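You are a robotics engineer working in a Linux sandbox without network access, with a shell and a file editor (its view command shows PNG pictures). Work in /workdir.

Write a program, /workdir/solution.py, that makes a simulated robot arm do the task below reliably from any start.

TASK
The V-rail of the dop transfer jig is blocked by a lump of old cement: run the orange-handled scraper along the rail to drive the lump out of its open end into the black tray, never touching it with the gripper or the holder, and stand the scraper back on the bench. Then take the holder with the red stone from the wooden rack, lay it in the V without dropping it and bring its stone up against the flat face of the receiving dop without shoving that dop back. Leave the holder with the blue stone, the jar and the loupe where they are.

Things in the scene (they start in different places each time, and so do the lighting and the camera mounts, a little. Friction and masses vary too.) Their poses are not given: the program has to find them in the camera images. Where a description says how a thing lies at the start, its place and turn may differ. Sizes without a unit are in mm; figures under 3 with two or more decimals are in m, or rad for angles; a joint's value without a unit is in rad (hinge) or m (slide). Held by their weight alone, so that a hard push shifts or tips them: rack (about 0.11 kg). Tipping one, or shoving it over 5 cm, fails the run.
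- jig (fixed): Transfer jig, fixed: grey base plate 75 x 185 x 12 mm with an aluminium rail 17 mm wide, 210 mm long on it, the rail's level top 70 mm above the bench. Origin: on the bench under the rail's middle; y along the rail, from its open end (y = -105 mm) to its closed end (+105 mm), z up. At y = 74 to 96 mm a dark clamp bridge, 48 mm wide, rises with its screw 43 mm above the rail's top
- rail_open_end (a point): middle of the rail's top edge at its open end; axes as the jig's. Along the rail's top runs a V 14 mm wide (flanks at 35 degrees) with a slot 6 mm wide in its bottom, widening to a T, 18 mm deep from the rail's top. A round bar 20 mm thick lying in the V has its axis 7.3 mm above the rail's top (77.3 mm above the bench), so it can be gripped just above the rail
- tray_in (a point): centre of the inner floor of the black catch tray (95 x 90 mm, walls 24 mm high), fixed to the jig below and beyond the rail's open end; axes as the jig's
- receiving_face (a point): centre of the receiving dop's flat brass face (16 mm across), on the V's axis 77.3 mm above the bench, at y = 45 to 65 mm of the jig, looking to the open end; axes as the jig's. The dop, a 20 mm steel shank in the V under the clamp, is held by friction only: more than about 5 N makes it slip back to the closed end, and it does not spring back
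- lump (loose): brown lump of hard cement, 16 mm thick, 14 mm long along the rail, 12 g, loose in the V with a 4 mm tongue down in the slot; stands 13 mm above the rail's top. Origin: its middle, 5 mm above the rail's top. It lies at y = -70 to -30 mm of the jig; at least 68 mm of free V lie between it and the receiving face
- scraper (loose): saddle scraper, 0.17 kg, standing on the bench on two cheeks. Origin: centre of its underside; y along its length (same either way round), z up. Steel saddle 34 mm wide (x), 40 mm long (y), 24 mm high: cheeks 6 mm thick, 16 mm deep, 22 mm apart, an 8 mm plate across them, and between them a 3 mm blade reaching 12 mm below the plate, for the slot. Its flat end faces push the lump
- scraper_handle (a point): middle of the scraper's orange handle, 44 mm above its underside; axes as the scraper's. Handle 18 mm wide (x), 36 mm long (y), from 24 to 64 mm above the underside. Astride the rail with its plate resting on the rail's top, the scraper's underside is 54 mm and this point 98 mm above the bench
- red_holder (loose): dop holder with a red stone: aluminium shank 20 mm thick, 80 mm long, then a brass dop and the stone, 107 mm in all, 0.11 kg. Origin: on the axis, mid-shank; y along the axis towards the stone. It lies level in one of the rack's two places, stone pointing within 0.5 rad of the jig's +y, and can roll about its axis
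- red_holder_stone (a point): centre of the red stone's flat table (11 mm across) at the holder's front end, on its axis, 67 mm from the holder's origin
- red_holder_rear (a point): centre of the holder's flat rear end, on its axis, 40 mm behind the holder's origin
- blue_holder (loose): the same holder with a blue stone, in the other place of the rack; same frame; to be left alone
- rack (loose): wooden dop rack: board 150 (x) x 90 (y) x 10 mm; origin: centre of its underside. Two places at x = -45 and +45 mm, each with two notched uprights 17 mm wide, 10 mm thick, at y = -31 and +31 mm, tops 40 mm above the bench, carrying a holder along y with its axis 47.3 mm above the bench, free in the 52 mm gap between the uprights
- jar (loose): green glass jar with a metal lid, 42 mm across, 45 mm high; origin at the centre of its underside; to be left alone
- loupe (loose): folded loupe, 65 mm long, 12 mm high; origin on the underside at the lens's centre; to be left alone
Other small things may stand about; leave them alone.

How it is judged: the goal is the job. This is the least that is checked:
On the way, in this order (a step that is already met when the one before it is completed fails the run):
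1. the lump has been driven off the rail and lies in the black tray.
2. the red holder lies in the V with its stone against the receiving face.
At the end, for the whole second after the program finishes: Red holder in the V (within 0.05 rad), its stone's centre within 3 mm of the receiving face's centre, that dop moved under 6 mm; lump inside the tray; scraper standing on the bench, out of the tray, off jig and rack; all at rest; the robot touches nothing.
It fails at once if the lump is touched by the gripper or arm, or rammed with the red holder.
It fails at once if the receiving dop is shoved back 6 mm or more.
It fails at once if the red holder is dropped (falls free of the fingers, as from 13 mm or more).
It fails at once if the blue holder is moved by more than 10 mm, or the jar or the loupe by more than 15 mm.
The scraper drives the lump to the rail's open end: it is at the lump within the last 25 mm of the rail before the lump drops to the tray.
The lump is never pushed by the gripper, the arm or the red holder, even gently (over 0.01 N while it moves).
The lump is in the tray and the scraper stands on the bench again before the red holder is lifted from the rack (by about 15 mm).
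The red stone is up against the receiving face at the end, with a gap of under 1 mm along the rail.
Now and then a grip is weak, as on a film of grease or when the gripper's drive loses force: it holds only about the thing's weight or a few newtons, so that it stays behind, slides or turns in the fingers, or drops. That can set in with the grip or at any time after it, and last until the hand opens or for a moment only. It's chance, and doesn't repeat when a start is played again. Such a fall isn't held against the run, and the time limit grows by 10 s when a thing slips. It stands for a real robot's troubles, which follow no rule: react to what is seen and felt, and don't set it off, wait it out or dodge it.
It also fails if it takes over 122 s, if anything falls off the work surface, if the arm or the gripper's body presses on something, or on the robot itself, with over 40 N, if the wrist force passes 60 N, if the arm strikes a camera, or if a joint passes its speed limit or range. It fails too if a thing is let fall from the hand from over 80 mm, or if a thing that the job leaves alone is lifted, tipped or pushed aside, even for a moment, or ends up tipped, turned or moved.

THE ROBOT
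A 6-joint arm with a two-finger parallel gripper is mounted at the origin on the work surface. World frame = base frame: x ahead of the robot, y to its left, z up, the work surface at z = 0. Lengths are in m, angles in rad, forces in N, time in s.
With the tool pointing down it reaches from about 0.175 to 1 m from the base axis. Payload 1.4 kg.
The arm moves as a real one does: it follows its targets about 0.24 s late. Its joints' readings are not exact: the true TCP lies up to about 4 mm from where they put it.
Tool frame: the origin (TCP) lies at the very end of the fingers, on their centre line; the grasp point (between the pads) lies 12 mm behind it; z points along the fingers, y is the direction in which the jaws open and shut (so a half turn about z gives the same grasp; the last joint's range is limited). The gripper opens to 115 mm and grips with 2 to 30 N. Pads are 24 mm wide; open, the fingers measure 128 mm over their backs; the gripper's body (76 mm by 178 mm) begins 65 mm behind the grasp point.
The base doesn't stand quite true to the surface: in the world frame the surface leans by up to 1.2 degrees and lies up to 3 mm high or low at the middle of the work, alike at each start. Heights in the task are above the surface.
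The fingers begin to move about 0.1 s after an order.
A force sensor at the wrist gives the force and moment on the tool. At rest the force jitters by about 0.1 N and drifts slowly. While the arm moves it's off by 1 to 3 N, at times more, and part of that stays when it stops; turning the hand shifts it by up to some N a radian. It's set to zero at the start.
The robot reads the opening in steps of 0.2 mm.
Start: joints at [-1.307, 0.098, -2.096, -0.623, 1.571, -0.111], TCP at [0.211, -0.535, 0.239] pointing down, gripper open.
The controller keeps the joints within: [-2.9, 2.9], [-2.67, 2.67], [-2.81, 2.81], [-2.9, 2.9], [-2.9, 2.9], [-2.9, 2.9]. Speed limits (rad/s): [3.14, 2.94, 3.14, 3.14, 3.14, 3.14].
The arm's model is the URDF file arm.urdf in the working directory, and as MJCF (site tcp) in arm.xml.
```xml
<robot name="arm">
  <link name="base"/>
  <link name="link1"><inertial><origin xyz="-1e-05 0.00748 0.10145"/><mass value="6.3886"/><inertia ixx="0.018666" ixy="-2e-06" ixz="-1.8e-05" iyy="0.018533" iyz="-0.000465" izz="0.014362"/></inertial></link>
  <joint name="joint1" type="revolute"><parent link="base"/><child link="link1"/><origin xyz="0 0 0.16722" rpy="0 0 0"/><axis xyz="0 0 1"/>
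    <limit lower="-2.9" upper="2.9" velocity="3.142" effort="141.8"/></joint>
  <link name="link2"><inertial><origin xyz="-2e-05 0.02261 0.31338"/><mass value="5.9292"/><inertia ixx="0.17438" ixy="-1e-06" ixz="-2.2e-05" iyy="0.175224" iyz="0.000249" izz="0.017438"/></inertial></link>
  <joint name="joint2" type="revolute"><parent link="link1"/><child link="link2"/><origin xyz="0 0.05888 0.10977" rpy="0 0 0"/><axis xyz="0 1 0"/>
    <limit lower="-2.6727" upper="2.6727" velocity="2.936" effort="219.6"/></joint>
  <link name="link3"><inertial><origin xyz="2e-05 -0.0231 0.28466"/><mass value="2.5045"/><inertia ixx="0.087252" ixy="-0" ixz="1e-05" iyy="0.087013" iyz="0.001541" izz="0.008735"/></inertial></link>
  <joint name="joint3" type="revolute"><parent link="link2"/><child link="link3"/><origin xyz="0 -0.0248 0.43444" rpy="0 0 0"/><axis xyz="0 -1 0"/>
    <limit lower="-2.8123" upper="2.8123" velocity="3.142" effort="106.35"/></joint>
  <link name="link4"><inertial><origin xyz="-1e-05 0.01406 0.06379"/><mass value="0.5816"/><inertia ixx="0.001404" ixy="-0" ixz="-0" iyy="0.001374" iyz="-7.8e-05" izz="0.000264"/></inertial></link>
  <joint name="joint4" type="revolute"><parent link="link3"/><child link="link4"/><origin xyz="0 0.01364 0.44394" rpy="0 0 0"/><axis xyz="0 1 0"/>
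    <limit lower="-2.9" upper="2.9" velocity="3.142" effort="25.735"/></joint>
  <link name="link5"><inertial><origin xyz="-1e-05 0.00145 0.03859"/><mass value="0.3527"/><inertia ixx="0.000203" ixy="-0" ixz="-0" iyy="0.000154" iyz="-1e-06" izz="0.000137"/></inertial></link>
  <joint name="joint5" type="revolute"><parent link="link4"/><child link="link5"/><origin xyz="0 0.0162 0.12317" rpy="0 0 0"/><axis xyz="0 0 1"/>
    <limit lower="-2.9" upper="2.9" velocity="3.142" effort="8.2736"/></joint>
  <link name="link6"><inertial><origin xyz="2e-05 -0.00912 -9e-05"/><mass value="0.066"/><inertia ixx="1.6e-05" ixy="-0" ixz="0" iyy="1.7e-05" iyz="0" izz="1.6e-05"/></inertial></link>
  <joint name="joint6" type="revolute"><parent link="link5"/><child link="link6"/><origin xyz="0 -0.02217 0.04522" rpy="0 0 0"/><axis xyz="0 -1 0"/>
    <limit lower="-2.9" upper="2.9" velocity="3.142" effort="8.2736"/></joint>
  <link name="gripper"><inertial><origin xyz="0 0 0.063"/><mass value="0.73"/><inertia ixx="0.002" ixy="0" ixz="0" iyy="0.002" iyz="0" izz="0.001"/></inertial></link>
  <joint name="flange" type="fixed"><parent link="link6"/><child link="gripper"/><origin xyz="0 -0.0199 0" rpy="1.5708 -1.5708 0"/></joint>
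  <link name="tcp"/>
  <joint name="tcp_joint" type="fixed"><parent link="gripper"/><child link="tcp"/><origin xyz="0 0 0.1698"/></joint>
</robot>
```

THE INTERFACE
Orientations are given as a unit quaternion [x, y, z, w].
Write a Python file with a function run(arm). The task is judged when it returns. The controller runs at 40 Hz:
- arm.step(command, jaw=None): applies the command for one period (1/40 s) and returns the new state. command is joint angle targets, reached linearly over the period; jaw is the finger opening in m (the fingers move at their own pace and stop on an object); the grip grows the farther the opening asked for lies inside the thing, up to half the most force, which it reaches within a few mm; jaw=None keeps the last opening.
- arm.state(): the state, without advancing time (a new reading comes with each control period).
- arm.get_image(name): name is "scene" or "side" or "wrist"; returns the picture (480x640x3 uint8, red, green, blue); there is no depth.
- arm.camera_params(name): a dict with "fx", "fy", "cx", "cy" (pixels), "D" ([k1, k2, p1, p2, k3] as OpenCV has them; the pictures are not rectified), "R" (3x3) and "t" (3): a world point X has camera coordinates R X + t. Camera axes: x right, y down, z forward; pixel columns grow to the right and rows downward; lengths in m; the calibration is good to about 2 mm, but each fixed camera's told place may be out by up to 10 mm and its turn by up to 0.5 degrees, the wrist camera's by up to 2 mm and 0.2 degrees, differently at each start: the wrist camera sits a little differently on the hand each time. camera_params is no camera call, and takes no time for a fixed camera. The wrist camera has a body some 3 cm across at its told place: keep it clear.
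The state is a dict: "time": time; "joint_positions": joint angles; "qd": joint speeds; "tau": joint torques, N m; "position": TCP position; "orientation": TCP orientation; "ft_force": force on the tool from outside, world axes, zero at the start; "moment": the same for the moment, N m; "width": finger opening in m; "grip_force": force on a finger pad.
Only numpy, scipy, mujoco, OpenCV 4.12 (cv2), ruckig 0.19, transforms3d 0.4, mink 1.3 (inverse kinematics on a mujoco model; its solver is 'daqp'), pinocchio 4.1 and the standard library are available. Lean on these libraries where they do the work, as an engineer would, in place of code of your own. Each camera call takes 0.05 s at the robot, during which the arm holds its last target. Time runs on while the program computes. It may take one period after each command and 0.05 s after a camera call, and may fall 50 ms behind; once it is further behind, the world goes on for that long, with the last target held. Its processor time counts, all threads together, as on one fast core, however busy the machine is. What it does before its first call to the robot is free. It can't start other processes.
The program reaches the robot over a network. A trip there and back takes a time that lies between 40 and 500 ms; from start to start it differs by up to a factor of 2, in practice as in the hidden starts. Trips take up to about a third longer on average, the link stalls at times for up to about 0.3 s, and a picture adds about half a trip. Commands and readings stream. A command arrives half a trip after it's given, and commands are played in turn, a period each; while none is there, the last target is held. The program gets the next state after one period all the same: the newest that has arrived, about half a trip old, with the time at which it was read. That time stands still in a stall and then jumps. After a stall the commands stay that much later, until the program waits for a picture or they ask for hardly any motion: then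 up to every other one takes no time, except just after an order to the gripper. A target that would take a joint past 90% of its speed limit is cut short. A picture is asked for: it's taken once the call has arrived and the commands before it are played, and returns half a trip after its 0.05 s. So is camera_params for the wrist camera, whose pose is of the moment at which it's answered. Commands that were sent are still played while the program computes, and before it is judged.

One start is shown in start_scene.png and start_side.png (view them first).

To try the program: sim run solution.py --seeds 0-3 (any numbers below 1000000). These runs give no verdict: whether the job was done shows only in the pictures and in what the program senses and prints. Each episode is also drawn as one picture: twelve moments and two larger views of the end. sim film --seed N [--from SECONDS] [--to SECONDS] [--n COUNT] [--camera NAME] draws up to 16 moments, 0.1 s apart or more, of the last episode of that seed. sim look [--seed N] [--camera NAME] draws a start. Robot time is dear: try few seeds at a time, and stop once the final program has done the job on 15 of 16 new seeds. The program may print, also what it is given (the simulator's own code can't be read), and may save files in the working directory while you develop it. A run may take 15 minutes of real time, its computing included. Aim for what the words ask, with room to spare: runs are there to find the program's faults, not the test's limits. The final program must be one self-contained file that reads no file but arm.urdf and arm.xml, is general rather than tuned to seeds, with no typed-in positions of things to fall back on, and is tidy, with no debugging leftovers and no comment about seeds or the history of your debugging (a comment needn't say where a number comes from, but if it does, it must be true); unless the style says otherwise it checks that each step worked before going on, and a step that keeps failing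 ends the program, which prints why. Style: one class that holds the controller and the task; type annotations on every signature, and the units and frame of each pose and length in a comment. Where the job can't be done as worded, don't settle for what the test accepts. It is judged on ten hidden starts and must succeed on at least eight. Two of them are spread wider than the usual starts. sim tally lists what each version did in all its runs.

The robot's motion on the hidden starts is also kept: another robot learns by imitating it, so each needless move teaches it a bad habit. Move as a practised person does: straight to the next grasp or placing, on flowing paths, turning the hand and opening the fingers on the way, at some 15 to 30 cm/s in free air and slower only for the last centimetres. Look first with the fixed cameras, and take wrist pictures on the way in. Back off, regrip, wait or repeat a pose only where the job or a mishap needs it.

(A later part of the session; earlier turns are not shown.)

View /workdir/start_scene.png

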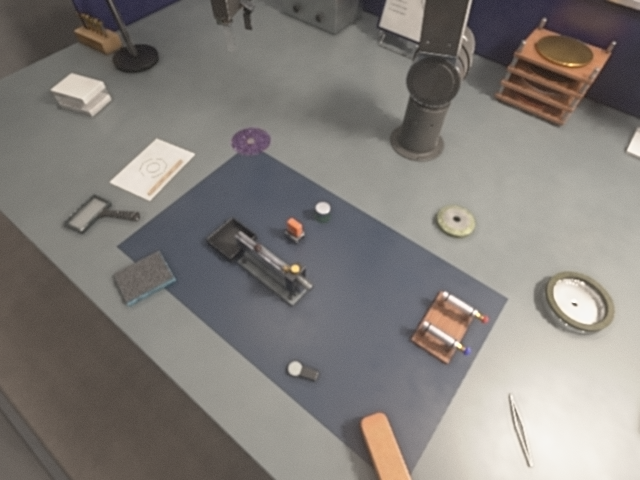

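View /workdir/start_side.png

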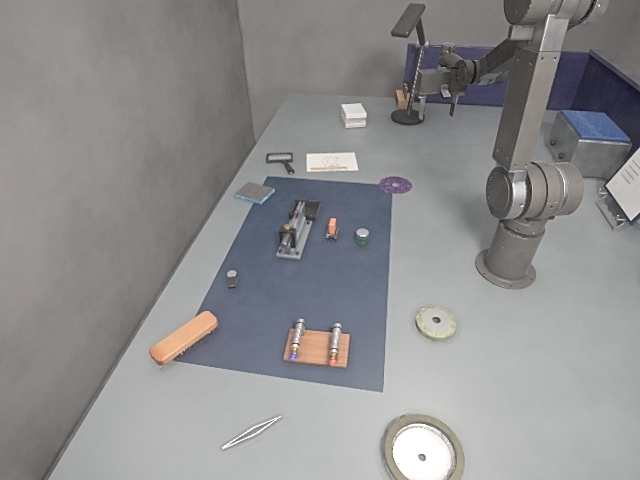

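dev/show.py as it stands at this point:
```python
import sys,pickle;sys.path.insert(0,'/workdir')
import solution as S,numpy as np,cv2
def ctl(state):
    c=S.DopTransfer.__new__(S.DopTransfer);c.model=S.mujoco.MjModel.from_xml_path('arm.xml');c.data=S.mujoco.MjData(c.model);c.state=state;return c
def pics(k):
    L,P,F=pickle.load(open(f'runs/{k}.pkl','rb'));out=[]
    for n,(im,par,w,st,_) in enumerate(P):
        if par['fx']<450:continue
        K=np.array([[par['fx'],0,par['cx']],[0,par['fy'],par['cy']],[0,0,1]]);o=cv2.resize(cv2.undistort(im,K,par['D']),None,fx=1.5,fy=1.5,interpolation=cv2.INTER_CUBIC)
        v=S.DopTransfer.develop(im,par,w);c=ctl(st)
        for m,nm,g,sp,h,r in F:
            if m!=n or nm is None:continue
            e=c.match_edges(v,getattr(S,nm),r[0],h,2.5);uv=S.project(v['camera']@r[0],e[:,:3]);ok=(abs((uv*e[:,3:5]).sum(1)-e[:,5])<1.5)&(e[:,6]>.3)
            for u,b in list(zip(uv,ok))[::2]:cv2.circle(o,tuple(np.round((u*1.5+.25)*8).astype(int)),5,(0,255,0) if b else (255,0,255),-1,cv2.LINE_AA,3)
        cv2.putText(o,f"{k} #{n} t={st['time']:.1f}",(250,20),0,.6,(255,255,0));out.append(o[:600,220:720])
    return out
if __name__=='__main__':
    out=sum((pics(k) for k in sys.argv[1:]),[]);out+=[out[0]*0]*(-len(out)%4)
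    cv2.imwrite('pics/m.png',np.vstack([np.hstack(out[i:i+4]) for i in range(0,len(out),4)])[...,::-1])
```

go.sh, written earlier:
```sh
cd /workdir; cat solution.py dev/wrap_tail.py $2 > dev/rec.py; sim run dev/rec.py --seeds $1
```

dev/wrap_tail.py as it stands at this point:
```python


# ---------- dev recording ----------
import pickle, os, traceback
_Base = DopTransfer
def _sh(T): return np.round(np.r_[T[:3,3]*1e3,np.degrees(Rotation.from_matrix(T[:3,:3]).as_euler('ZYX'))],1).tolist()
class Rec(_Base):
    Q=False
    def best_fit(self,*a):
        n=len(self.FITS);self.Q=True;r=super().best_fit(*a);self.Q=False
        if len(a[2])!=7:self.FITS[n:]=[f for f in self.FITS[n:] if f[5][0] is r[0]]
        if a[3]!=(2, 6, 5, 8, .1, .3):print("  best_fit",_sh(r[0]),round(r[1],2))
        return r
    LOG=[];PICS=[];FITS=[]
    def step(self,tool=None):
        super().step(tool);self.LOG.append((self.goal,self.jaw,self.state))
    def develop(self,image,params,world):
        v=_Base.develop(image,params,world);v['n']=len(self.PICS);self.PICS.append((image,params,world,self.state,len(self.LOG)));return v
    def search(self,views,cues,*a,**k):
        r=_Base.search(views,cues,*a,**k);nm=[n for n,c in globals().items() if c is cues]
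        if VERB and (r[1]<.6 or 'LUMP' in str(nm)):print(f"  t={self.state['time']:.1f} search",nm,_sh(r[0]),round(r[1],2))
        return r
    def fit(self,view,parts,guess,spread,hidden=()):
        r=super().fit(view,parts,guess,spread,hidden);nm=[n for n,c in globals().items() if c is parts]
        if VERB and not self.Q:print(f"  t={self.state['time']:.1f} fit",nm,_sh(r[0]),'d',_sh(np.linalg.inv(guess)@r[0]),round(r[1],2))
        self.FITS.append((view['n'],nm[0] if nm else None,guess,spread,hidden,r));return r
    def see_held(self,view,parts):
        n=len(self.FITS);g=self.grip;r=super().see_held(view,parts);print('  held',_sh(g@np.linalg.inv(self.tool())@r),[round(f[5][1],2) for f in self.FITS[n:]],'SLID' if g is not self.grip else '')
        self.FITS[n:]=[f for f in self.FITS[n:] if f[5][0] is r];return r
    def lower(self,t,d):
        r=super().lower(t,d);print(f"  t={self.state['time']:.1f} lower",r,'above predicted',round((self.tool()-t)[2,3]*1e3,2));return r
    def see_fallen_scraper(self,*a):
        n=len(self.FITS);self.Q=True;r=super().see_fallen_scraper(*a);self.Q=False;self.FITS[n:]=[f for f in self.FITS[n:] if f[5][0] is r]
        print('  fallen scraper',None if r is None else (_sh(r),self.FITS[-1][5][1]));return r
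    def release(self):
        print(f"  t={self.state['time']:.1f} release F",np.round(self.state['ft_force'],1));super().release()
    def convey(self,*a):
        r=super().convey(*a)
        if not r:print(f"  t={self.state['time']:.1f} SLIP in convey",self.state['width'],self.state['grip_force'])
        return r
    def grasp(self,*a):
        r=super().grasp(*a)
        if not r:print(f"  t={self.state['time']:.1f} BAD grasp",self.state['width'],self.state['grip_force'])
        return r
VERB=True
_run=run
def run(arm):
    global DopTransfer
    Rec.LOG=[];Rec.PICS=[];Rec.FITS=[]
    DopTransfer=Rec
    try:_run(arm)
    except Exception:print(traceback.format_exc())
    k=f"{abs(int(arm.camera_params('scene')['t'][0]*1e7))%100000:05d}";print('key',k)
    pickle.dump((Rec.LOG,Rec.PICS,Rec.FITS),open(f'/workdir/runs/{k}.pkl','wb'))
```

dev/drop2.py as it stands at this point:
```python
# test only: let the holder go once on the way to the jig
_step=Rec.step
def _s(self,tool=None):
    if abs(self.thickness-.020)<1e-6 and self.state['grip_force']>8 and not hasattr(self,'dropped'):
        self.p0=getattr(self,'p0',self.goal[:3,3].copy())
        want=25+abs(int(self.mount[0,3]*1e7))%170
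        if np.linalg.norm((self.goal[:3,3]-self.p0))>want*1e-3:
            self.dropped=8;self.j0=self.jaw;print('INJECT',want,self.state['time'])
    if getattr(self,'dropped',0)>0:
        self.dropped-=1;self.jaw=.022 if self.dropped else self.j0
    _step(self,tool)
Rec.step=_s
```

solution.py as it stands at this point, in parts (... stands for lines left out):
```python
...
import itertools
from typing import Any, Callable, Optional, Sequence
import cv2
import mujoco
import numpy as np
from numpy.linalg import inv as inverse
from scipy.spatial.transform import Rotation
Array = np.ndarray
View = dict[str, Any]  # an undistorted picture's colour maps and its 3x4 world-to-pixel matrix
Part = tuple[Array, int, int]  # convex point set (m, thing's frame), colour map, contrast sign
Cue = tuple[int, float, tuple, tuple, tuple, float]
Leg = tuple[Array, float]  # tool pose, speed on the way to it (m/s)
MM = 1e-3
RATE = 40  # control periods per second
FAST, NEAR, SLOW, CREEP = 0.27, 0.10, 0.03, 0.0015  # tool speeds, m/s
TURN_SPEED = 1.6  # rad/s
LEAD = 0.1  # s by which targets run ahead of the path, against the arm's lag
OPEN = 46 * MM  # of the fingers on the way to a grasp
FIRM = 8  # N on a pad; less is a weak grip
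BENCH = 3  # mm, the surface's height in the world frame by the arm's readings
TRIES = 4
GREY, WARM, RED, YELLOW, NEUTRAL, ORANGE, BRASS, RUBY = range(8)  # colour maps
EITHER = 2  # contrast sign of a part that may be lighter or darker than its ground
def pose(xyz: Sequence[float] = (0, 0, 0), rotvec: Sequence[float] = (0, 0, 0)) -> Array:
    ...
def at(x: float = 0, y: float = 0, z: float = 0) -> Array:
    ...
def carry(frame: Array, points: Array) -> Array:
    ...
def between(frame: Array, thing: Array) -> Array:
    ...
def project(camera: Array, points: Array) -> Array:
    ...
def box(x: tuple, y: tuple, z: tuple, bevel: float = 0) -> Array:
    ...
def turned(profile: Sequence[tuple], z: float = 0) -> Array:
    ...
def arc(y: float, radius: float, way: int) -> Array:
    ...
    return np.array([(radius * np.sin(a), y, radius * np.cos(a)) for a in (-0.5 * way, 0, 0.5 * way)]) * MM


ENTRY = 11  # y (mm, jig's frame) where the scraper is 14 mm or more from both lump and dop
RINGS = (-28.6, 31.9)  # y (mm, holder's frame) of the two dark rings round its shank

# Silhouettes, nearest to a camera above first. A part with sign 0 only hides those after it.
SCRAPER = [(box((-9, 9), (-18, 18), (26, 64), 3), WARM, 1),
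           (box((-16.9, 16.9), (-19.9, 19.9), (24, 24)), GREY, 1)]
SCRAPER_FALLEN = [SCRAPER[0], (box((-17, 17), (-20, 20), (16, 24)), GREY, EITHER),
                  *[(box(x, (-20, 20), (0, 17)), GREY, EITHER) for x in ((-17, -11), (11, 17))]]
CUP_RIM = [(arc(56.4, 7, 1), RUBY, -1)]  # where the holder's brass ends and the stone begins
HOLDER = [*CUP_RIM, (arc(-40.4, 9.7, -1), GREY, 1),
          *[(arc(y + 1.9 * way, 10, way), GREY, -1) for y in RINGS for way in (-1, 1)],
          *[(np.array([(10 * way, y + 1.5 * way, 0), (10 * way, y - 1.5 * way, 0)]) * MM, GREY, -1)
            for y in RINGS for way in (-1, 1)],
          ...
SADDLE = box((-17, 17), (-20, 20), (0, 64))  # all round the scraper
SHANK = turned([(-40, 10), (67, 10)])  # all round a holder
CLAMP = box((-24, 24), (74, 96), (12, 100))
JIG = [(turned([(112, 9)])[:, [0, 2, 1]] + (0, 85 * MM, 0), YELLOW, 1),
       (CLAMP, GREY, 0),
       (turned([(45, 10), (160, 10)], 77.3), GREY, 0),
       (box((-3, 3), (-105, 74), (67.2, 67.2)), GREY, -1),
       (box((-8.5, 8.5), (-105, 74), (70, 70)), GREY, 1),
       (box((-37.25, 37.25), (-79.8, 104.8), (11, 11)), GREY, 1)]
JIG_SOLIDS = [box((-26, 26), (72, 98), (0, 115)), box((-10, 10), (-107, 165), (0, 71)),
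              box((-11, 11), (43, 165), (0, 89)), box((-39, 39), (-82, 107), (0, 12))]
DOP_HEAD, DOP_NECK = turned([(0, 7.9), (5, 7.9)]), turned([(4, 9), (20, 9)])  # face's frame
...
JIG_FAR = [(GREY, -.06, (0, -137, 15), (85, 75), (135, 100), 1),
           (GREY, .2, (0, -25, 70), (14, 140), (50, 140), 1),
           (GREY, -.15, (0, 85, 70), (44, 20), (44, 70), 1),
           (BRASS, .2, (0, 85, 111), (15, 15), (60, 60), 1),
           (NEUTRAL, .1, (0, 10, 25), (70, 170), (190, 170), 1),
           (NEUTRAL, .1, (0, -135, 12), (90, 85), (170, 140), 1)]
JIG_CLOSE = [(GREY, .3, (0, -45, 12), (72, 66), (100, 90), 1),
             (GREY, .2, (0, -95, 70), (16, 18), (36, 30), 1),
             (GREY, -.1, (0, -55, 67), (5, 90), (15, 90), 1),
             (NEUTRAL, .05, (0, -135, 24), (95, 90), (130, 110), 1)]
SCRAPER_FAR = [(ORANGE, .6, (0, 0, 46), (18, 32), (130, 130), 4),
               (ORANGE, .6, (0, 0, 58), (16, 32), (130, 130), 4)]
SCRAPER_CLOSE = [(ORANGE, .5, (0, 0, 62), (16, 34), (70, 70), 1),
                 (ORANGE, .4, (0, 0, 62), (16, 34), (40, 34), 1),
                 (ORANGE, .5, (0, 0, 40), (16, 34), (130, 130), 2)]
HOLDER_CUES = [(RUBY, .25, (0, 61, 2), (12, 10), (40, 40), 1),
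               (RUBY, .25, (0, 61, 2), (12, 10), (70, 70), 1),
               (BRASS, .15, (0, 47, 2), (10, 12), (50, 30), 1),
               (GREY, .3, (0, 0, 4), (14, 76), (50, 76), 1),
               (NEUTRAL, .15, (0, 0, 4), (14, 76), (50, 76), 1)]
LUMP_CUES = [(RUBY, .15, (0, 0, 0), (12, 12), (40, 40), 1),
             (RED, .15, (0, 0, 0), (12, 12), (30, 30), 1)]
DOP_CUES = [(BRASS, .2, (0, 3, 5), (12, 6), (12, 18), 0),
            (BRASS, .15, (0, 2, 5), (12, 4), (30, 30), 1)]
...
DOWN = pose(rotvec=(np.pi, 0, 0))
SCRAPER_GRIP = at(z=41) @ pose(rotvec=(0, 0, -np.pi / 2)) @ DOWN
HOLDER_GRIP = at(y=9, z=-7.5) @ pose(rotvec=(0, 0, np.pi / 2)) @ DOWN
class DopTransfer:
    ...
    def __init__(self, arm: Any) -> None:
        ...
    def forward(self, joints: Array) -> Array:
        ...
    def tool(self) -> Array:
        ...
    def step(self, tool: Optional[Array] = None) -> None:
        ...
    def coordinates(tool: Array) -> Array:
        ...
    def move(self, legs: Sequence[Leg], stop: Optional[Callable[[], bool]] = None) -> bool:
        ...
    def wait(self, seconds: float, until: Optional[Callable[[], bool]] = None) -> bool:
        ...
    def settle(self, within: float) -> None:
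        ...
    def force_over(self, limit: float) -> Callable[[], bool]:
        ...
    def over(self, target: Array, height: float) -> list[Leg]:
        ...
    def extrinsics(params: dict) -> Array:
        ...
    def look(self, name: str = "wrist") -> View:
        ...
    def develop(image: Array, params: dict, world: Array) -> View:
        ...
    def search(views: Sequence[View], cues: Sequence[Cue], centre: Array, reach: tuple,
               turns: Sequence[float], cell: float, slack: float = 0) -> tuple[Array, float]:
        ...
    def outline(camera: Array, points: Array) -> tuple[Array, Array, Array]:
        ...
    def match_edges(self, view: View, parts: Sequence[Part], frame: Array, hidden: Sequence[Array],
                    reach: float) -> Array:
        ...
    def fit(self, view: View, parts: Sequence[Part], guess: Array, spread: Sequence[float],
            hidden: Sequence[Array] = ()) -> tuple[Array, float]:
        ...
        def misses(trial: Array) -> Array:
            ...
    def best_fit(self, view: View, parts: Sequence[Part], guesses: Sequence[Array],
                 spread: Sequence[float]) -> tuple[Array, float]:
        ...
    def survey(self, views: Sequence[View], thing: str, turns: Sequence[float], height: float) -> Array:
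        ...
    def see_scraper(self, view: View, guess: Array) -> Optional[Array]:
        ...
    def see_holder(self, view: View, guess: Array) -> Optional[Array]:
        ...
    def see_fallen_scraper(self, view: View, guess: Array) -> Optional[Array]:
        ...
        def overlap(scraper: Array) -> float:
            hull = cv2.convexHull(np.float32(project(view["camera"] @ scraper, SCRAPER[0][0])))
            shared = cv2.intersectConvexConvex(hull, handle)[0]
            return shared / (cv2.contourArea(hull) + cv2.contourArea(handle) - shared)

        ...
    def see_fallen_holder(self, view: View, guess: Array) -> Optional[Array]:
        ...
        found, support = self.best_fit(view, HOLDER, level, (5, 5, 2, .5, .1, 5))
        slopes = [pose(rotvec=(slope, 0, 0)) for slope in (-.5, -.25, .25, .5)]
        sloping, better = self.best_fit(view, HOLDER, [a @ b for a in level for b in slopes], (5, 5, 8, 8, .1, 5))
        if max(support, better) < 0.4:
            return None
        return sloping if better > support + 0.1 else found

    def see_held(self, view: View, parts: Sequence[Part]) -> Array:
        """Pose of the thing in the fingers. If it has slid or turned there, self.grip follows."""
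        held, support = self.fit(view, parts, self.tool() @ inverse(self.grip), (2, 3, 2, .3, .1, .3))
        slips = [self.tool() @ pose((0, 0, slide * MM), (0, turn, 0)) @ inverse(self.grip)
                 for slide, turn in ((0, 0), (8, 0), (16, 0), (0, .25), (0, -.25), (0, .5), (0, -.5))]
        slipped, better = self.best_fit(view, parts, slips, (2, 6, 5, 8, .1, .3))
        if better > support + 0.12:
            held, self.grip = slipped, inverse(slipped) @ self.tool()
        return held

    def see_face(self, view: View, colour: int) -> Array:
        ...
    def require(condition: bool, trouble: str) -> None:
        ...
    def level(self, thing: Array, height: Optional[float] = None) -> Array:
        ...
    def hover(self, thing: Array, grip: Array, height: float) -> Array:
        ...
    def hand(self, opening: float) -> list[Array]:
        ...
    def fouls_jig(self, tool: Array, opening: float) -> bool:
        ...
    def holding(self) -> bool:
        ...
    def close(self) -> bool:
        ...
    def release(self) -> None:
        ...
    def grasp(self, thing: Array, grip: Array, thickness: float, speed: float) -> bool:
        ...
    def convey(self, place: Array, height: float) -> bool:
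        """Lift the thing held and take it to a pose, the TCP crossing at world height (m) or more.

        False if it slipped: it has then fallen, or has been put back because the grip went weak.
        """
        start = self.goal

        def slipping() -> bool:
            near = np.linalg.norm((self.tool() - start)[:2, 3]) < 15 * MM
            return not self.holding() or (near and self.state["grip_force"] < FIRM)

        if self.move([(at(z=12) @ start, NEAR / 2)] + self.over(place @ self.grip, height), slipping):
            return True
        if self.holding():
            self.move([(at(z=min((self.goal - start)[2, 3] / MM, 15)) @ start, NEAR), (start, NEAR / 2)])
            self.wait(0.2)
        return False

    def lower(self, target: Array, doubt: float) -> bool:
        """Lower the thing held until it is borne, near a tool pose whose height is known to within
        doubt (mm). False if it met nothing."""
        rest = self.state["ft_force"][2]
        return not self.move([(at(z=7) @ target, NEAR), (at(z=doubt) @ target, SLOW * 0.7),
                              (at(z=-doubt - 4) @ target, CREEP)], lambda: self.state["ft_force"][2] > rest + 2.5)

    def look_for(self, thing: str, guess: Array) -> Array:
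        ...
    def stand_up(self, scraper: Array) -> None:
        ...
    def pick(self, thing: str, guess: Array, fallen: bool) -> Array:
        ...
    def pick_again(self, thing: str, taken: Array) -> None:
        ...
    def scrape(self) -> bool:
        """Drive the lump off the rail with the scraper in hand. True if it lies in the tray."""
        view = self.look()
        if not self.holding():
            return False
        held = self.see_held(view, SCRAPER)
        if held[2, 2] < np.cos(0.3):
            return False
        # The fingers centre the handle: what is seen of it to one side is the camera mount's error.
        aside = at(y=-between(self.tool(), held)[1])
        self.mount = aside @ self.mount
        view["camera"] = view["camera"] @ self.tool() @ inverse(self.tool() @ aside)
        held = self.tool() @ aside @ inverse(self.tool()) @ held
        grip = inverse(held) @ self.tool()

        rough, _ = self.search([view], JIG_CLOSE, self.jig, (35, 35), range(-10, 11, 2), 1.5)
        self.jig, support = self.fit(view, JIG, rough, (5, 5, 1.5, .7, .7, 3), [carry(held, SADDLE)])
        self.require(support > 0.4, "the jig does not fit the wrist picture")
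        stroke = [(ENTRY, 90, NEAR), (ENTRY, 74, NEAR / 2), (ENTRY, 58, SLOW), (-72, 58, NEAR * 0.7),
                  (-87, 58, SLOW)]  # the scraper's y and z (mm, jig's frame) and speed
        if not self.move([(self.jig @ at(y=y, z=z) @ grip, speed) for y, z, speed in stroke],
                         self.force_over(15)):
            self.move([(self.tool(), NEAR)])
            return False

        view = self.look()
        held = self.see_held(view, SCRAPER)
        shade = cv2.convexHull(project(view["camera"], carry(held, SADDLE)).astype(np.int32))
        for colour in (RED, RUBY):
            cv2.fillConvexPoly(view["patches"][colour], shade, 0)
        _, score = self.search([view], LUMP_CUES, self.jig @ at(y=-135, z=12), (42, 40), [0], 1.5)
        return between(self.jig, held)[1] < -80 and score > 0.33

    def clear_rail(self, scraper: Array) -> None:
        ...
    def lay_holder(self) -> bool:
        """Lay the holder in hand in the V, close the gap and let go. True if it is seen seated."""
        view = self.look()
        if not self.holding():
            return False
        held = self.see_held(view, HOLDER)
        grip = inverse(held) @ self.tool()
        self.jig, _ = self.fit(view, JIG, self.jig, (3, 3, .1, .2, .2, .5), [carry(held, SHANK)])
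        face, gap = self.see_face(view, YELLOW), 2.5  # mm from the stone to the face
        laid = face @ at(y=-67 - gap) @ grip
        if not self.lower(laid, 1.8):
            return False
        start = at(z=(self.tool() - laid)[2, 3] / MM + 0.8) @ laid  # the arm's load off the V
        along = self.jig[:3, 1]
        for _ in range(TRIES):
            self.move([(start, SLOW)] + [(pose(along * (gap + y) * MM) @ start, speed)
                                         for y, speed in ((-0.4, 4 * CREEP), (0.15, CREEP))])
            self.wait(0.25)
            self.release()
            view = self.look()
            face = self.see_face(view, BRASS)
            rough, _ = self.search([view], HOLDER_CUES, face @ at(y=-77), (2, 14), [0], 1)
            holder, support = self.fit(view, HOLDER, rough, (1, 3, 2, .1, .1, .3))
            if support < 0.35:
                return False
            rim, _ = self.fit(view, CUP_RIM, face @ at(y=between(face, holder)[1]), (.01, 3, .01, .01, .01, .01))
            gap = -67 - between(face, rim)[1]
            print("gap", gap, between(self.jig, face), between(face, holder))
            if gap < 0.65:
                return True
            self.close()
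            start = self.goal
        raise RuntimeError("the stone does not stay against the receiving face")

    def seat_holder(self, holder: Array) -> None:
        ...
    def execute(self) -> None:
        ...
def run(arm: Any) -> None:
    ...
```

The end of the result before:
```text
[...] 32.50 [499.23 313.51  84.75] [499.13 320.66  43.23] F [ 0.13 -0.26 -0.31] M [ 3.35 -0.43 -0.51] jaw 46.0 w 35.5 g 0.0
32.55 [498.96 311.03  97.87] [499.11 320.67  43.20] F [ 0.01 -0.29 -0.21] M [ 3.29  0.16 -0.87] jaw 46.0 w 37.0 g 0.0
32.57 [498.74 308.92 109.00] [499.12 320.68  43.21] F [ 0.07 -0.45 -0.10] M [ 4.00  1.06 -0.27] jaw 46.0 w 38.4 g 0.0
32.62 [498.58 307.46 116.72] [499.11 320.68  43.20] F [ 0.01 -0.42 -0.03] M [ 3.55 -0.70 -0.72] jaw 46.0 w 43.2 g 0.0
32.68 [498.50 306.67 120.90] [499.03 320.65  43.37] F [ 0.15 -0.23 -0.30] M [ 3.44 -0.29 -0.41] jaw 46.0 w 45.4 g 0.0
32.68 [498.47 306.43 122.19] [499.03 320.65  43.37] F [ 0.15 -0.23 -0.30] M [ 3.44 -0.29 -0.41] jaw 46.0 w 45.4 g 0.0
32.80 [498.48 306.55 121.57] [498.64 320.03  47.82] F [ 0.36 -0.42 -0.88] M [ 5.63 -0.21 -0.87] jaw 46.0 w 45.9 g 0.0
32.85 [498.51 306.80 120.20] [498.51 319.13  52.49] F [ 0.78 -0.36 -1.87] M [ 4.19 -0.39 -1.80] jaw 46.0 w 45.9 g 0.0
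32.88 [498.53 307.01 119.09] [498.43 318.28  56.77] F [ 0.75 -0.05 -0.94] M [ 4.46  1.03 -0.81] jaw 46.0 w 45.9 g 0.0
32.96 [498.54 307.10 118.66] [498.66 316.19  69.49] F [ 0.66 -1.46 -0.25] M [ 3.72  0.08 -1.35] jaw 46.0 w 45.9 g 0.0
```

```bash
cd /workdir && cat > dev/e20.py <<'E'
exec(open('/workdir/dev/ed.py').read())
rep('''SCRAPER = [(box((-9, 9), (-18, 18), (26, 64), 3), WARM, 1),
           (box((-16.9, 16.9), (-19.9, 19.9), (24, 24)), GREY, 1)]
SCRAPER_FALLEN = [SCRAPER[0], (box(''','''SCRAPER = [(box((-9, 9), (-18, 18), (24, 64), 3), WARM, 1),
           (box((-16.9, 16.9), (-19.9, 19.9), (24, 24)), GREY, 1)]
HANDLE = box((-9, 9), (-18, 18), (26, 64), 3)  # the part of it that looks orange from the side
SCRAPER_FALLEN = [(HANDLE, WARM, 1), (box(''')
rep('scraper, SCRAPER[0][0])','scraper, HANDLE)')
rep('''    def see_held(self, view: View, parts: Sequence[Part]) -> Array:
        """Pose of the thing in the fingers. If it has slid or turned there, self.grip follows."""
''','''    def see_held(self, view: View, parts: Sequence[Part], margin: float) -> Array:
        """Pose of the thing in the fingers. If it has slid or turned there, self.grip follows.

        margin: by how much a slipped pose must be better supported to be believed.
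        """
''')
rep('support + 0.12:','support + margin:')
rep('see_held(view, SCRAPER)','see_held(view, SCRAPER, 0.25)')
rep('see_held(view, HOLDER)','see_held(view, HOLDER, 0.1)')
rep('''        if self.holding():
            self.move([(at(z=min((self.goal - start)[2, 3] / MM, 15)) @ start, NEAR), (start, NEAR / 2)])
            self.wait(0.2)
''','''        if self.holding():  # first only so far that emptied fingers would stay above the thing
            risen = (self.goal - start)[2, 3] / MM
            self.move(self.over(at(z=min(risen, 26)) @ start, self.goal[2, 3]))
            self.settle(1.5 * MM)
        if self.holding():
            self.move([(start, SLOW)], lambda: not self.holding())
            self.wait(0.2)
''')
rep('at(z=-doubt - 4)','at(z=-doubt - 8)')
save()
E
python dev/e20.py
sed -i 's/def see_held(self,view,parts):/def see_held(self,view,parts,m):/; s/super().see_held(view,parts)/super().see_held(view,parts,m)/' dev/wrap_tail.py
sed -i 's/want=25+abs(int(self.mount\[0,3\]\*1e7))%170/want=190+abs(int(self.mount[0,3]*1e7))%60/' dev/drop2.py
bash dev/go.sh 8,10,11 dev/drop2.py
```

```text
seed 8: stopped at 42.88 s: the arm or the gripper's body pressed on something with over 40 N (arm forearm on rack_c0) (42.88 s, 1.77 s of it while the program computed)
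  peaks (forces smoothed over 0.04 s; joint_speed as a share of its limit): {'wrist_N': 12.73, 'joint_speed': 0.9}
  printed:
      t=1.0 search ['SCRAPER_FAR'] [407.6, -247.9, 3.0, 6.0, 0.0, 0.0] 0.59
      t=4.4 fit ['SCRAPER'] [408.0, -244.5, 2.9, -10.7, 0.0, -0.0] d [-0.5, 0.4, -0.1, 3.3, 0.0, -0.0] 0.96
      t=10.2 fit ['SCRAPER'] [665.3, 176.5, 107.8, 6.0, 0.0, 0.0] d [0.7, 0.2, -0.2, -0.0, 0.0, 0.0] 0.77
      held [0.7, 0.2, -0.2, -0.0, 0.0, 0.0] [0.77, 0.92, 0.91, 0.43, 0.69, 0.45, 0.62, 0.54] 
      t=10.2 fit ['JIG'] [664.3, 180.9, 3.0, 7.3, 0.3, 0.0] d [0.6, 2.1, -0.0, -0.7, 0.3, 0.0] 0.7
      t=14.4 fit ['SCRAPER'] [675.8, 94.6, 61.1, 7.3, 0.3, -0.0] d [0.2, -0.1, -0.1, -0.0, 0.0, 0.0] 0.95
      held [0.2, -0.1, -0.1, -0.0, 0.0, 0.0] [0.95, 0.99, 0.99, 0.37, 0.79, 0.64, 0.66, 0.52] 
      t=14.4 search ['LUMP_CUES'] [687.4, 13.0, 15.0, 7.3, 0.3, 0.0] 0.63
      t=18.9 lower True above predicted 0.66
      t=18.9 release F [-1.   1.1  3.4]
      t=19.7 fit ['SCRAPER'] [408.8, -245.1, 3.0, -11.1, 0.3, -0.1] d [-0.6, 1.0, 0.0, -0.3, 0.0, -0.0] 0.75
      t=23.7 fit ['HOLDER'] [440.0, 283.0, 51.4, -6.6, 0.3, 0.0] d [0.9, -1.6, 1.0, 1.4, -0.0, 0.1] 0.78
    INJECT 217 27.0667
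      t=27.8 SLIP in convey 0.016653 0.0
      t=27.8 release F [1.9 1.3 0.2]
      t=29.9 search ['HOLDER_CUES'] [772.6, 137.7, 27.5, -2.8, 0.3, -0.0] 0.44
      t=30.9 search ['HOLDER_CUES'] [934.7, 648.8, 26.4, -2.7, 0.3, -0.0] 0.33
      t=35.9 search ['HOLDER_CUES'] [855.6, 456.3, 26.9, -2.7, 0.3, -0.0] 0.05
      t=36.7 search ['HOLDER_CUES'] [934.7, 648.8, 26.4, -2.7, 0.3, -0.0] 0.33
      t=39.6 search ['HOLDER_CUES'] [726.0, 458.9, 27.6, -2.7, 0.3, -0.0] 0.05
      t=40.5 search ['HOLDER_CUES'] [934.7, 648.8, 26.4, -2.7, 0.3, -0.0] 0.33
seed 10: ran (40.76 s, 1.79 s of it while the program computed)
  peaks (forces smoothed over 0.04 s; joint_speed as a share of its limit): {'wrist_N': 7.23, 'joint_speed': 0.32}
  printed:
      t=1.2 search ['JIG_FAR'] [682.2, 69.0, 3.0, -12.0, 0.0, 0.0] 0.55
      t=1.2 search ['JIG_FAR'] [682.8, 72.0, 3.0, -10.0, 0.0, 0.0] 0.55
      t=4.4 fit ['SCRAPER'] [424.8, -247.5, 2.8, -8.0, -0.2, -0.0] d [-0.5, 0.5, -0.2, 2.0, -0.2, -0.0] 0.85
      t=10.3 fit ['SCRAPER'] [686.1, 83.1, 108.2, -10.0, 0.0, -0.0] d [1.4, 0.6, 0.2, 0.0, 0.0, -0.0] 0.56
      held [1.9, 2.1, -6.8, -0.0, 0.0, -0.5] [0.56, 0.59, 0.81, 0.28, 0.46, 0.32, 0.61, 0.44] SLID
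      t=10.3 fit ['JIG'] [685.9, 66.9, 2.0, -8.7, 0.2, 0.1] d [0.9, 1.4, -1.0, -0.7, 0.2, 0.1] 0.78
      t=14.4 fit ['SCRAPER'] [673.0, -19.8, 60.0, -8.7, 0.2, 0.1] d [-1.8, -0.7, 0.2, -0.0, -0.0, 0.0] 0.8
      held [-1.8, -0.7, 0.2, -0.0, -0.0, 0.0] [0.8, 0.76, 0.52, 0.27, 0.35, 0.38, 0.35, 0.25] 
      t=14.4 search ['LUMP_CUES'] [659.7, -105.2, 13.7, -8.7, 0.2, 0.1] 0.67
      t=22.5 lower True above predicted -5.53
      t=22.5 release F [-0.4  0.2  2.3]
      t=23.3 fit ['SCRAPER'] [422.8, -249.7, 2.7, -8.4, 0.2, 0.1] d [-0.2, 2.1, -0.1, -0.5, 0.0, -0.0] 0.79
      t=27.4 fit ['HOLDER'] [498.7, 312.3, 51.2, -7.3, 0.2, 0.1] d [0.5, -1.3, 0.9, -1.3, -0.0, -0.0] 0.91
    INJECT 224 30.8417
      t=31.5 SLIP in convey 0.015372 0.0
      t=31.5 release F [-0.9 -1.5  0.1]
      t=33.7 search ['HOLDER_CUES'] [530.0, -63.4, 28.1, 141.3, -0.2, 0.0] 0.36
      t=34.7 search ['HOLDER_CUES'] [647.9, 161.7, 28.1, -8.7, 0.2, 0.1] 0.58
      best_fit [649.6, 144.0, 12.0, -8.7, 0.2, 0.1] 0.54
      best_fit [649.5, 143.6, 10.3, -8.5, 0.2, -0.9] 0.54
    Stopped: the holder lies where the hand cannot get at it
    key 68512
seed 11: ran (41.4 s, 2.15 s of it while the program computed)
  peaks (forces smoothed over 0.04 s; joint_speed as a share of its limit): {'wrist_N': 7.61, 'joint_speed': 0.55}
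  printed:
      t=1.1 search ['JIG_FAR'] [535.9, -114.6, 3.0, -12.0, 0.0, 0.0] 0.55
      t=1.1 search ['JIG_FAR'] [533.0, -113.8, 3.0, -14.0, 0.0, 0.0] 0.56
      t=4.4 fit ['SCRAPER'] [490.3, -333.1, 2.7, -13.4, 0.1, -0.0] d [0.1, 1.0, -0.3, 0.6, 0.1, -0.0] 0.98
      t=9.3 fit ['SCRAPER'] [535.4, -102.6, 107.9, -14.0, -0.0, -0.0] d [-0.4, 0.6, -0.3, -0.0, 0.0, 0.0] 0.85
      held [-0.4, 0.6, -0.3, -0.0, 0.0, 0.0] [0.85, 0.84, 0.68, 0.38, 0.68, 0.71, 0.32, 0.52] 
      t=9.3 fit ['JIG'] [533.3, -97.6, 2.7, -11.8, 0.2, 0.0] d [-0.1, 1.0, -0.3, 0.2, 0.2, 0.0] 0.71
      t=13.5 fit ['SCRAPER'] [515.7, -183.2, 60.9, -11.8, 0.2, 0.0] d [-0.0, 0.1, -0.1, -0.0, 0.0, -0.0] 0.95
      held [-0.0, 0.1, -0.1, -0.0, 0.0, -0.0] [0.95, 0.99, 0.97, 0.34, 0.92, 0.65, 0.69, 0.55] 
      t=13.5 search ['LUMP_CUES'] [503.7, -240.1, 14.7, -11.8, 0.2, 0.0] 0.65
      t=17.0 lower True above predicted 0.54
      t=17.0 release F [-0.9  0.3  2.3]
      t=17.9 fit ['SCRAPER'] [491.0, -333.4, 2.6, -13.8, 0.2, -0.0] d [0.8, 1.4, -0.2, -0.3, -0.0, -0.0] 0.81
      t=22.4 fit ['HOLDER'] [572.7, 281.5, 49.9, 0.4, 0.2, 0.1] d [-0.0, -0.8, -0.4, 1.4, -0.0, 0.1] 0.8
    INJECT 217 25.7333
      t=26.4 SLIP in convey 0.015921 0.0
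      t=26.4 release F [ 0.3 -0.4  1. ]
      t=28.8 search ['HOLDER_CUES'] [558.0, 111.4, 27.5, 171.1, -0.2, -0.0] 0.54
      t=32.2 search ['HOLDER_CUES'] [558.9, 115.2, 12.5, 166.1, -0.2, -0.0] 0.5
      t=32.2 search ['HOLDER_CUES'] [559.0, 115.2, 24.5, 166.1, -0.2, -0.0] 0.49
      t=32.2 search ['HOLDER_CUES'] [559.0, 115.2, 37.5, 166.1, -0.2, -0.0] 0.48
      t=32.2 search ['HOLDER_CUES'] [559.1, 115.2, 49.8, 166.1, -0.2, -0.0] 0.46
      t=32.2 search ['HOLDER_CUES'] [559.1, 115.2, 64.5, 166.1, -0.2, -0.0] 0.43
      t=32.2 search ['HOLDER_CUES'] [550.1, 74.2, 79.8, -173.9, -0.2, -0.1] 0.43
      best_fit [560.2, 114.4, 37.6, 161.7, -0.2, 0.0] 0.11
      best_fit [551.7, 73.1, 79.4, -174.6, -0.0, 13.2] 0.11
      best_fit [551.9, 85.9, 12.1, -6.2, 0.2, 0.1] 0.56
      best_fit [551.9, 85.8, 11.6, -6.2, 0.3, -0.2] 0.56
    Stopped: the holder lies where the hand cannot get at it
    key 38221
seed 8 drawn, picture: /workdir/pics/film_48_8.png
seed 10 drawn, picture: /workdir/pics/film_48_10.png
seed 11 drawn, picture: /workdir/pics/film_48_11.png
3 run
```

View /workdir/pics/film_48_8.png

```bash
cd /workdir && python dev/show.py 68512 38221
```

View /workdir/pics/m.png

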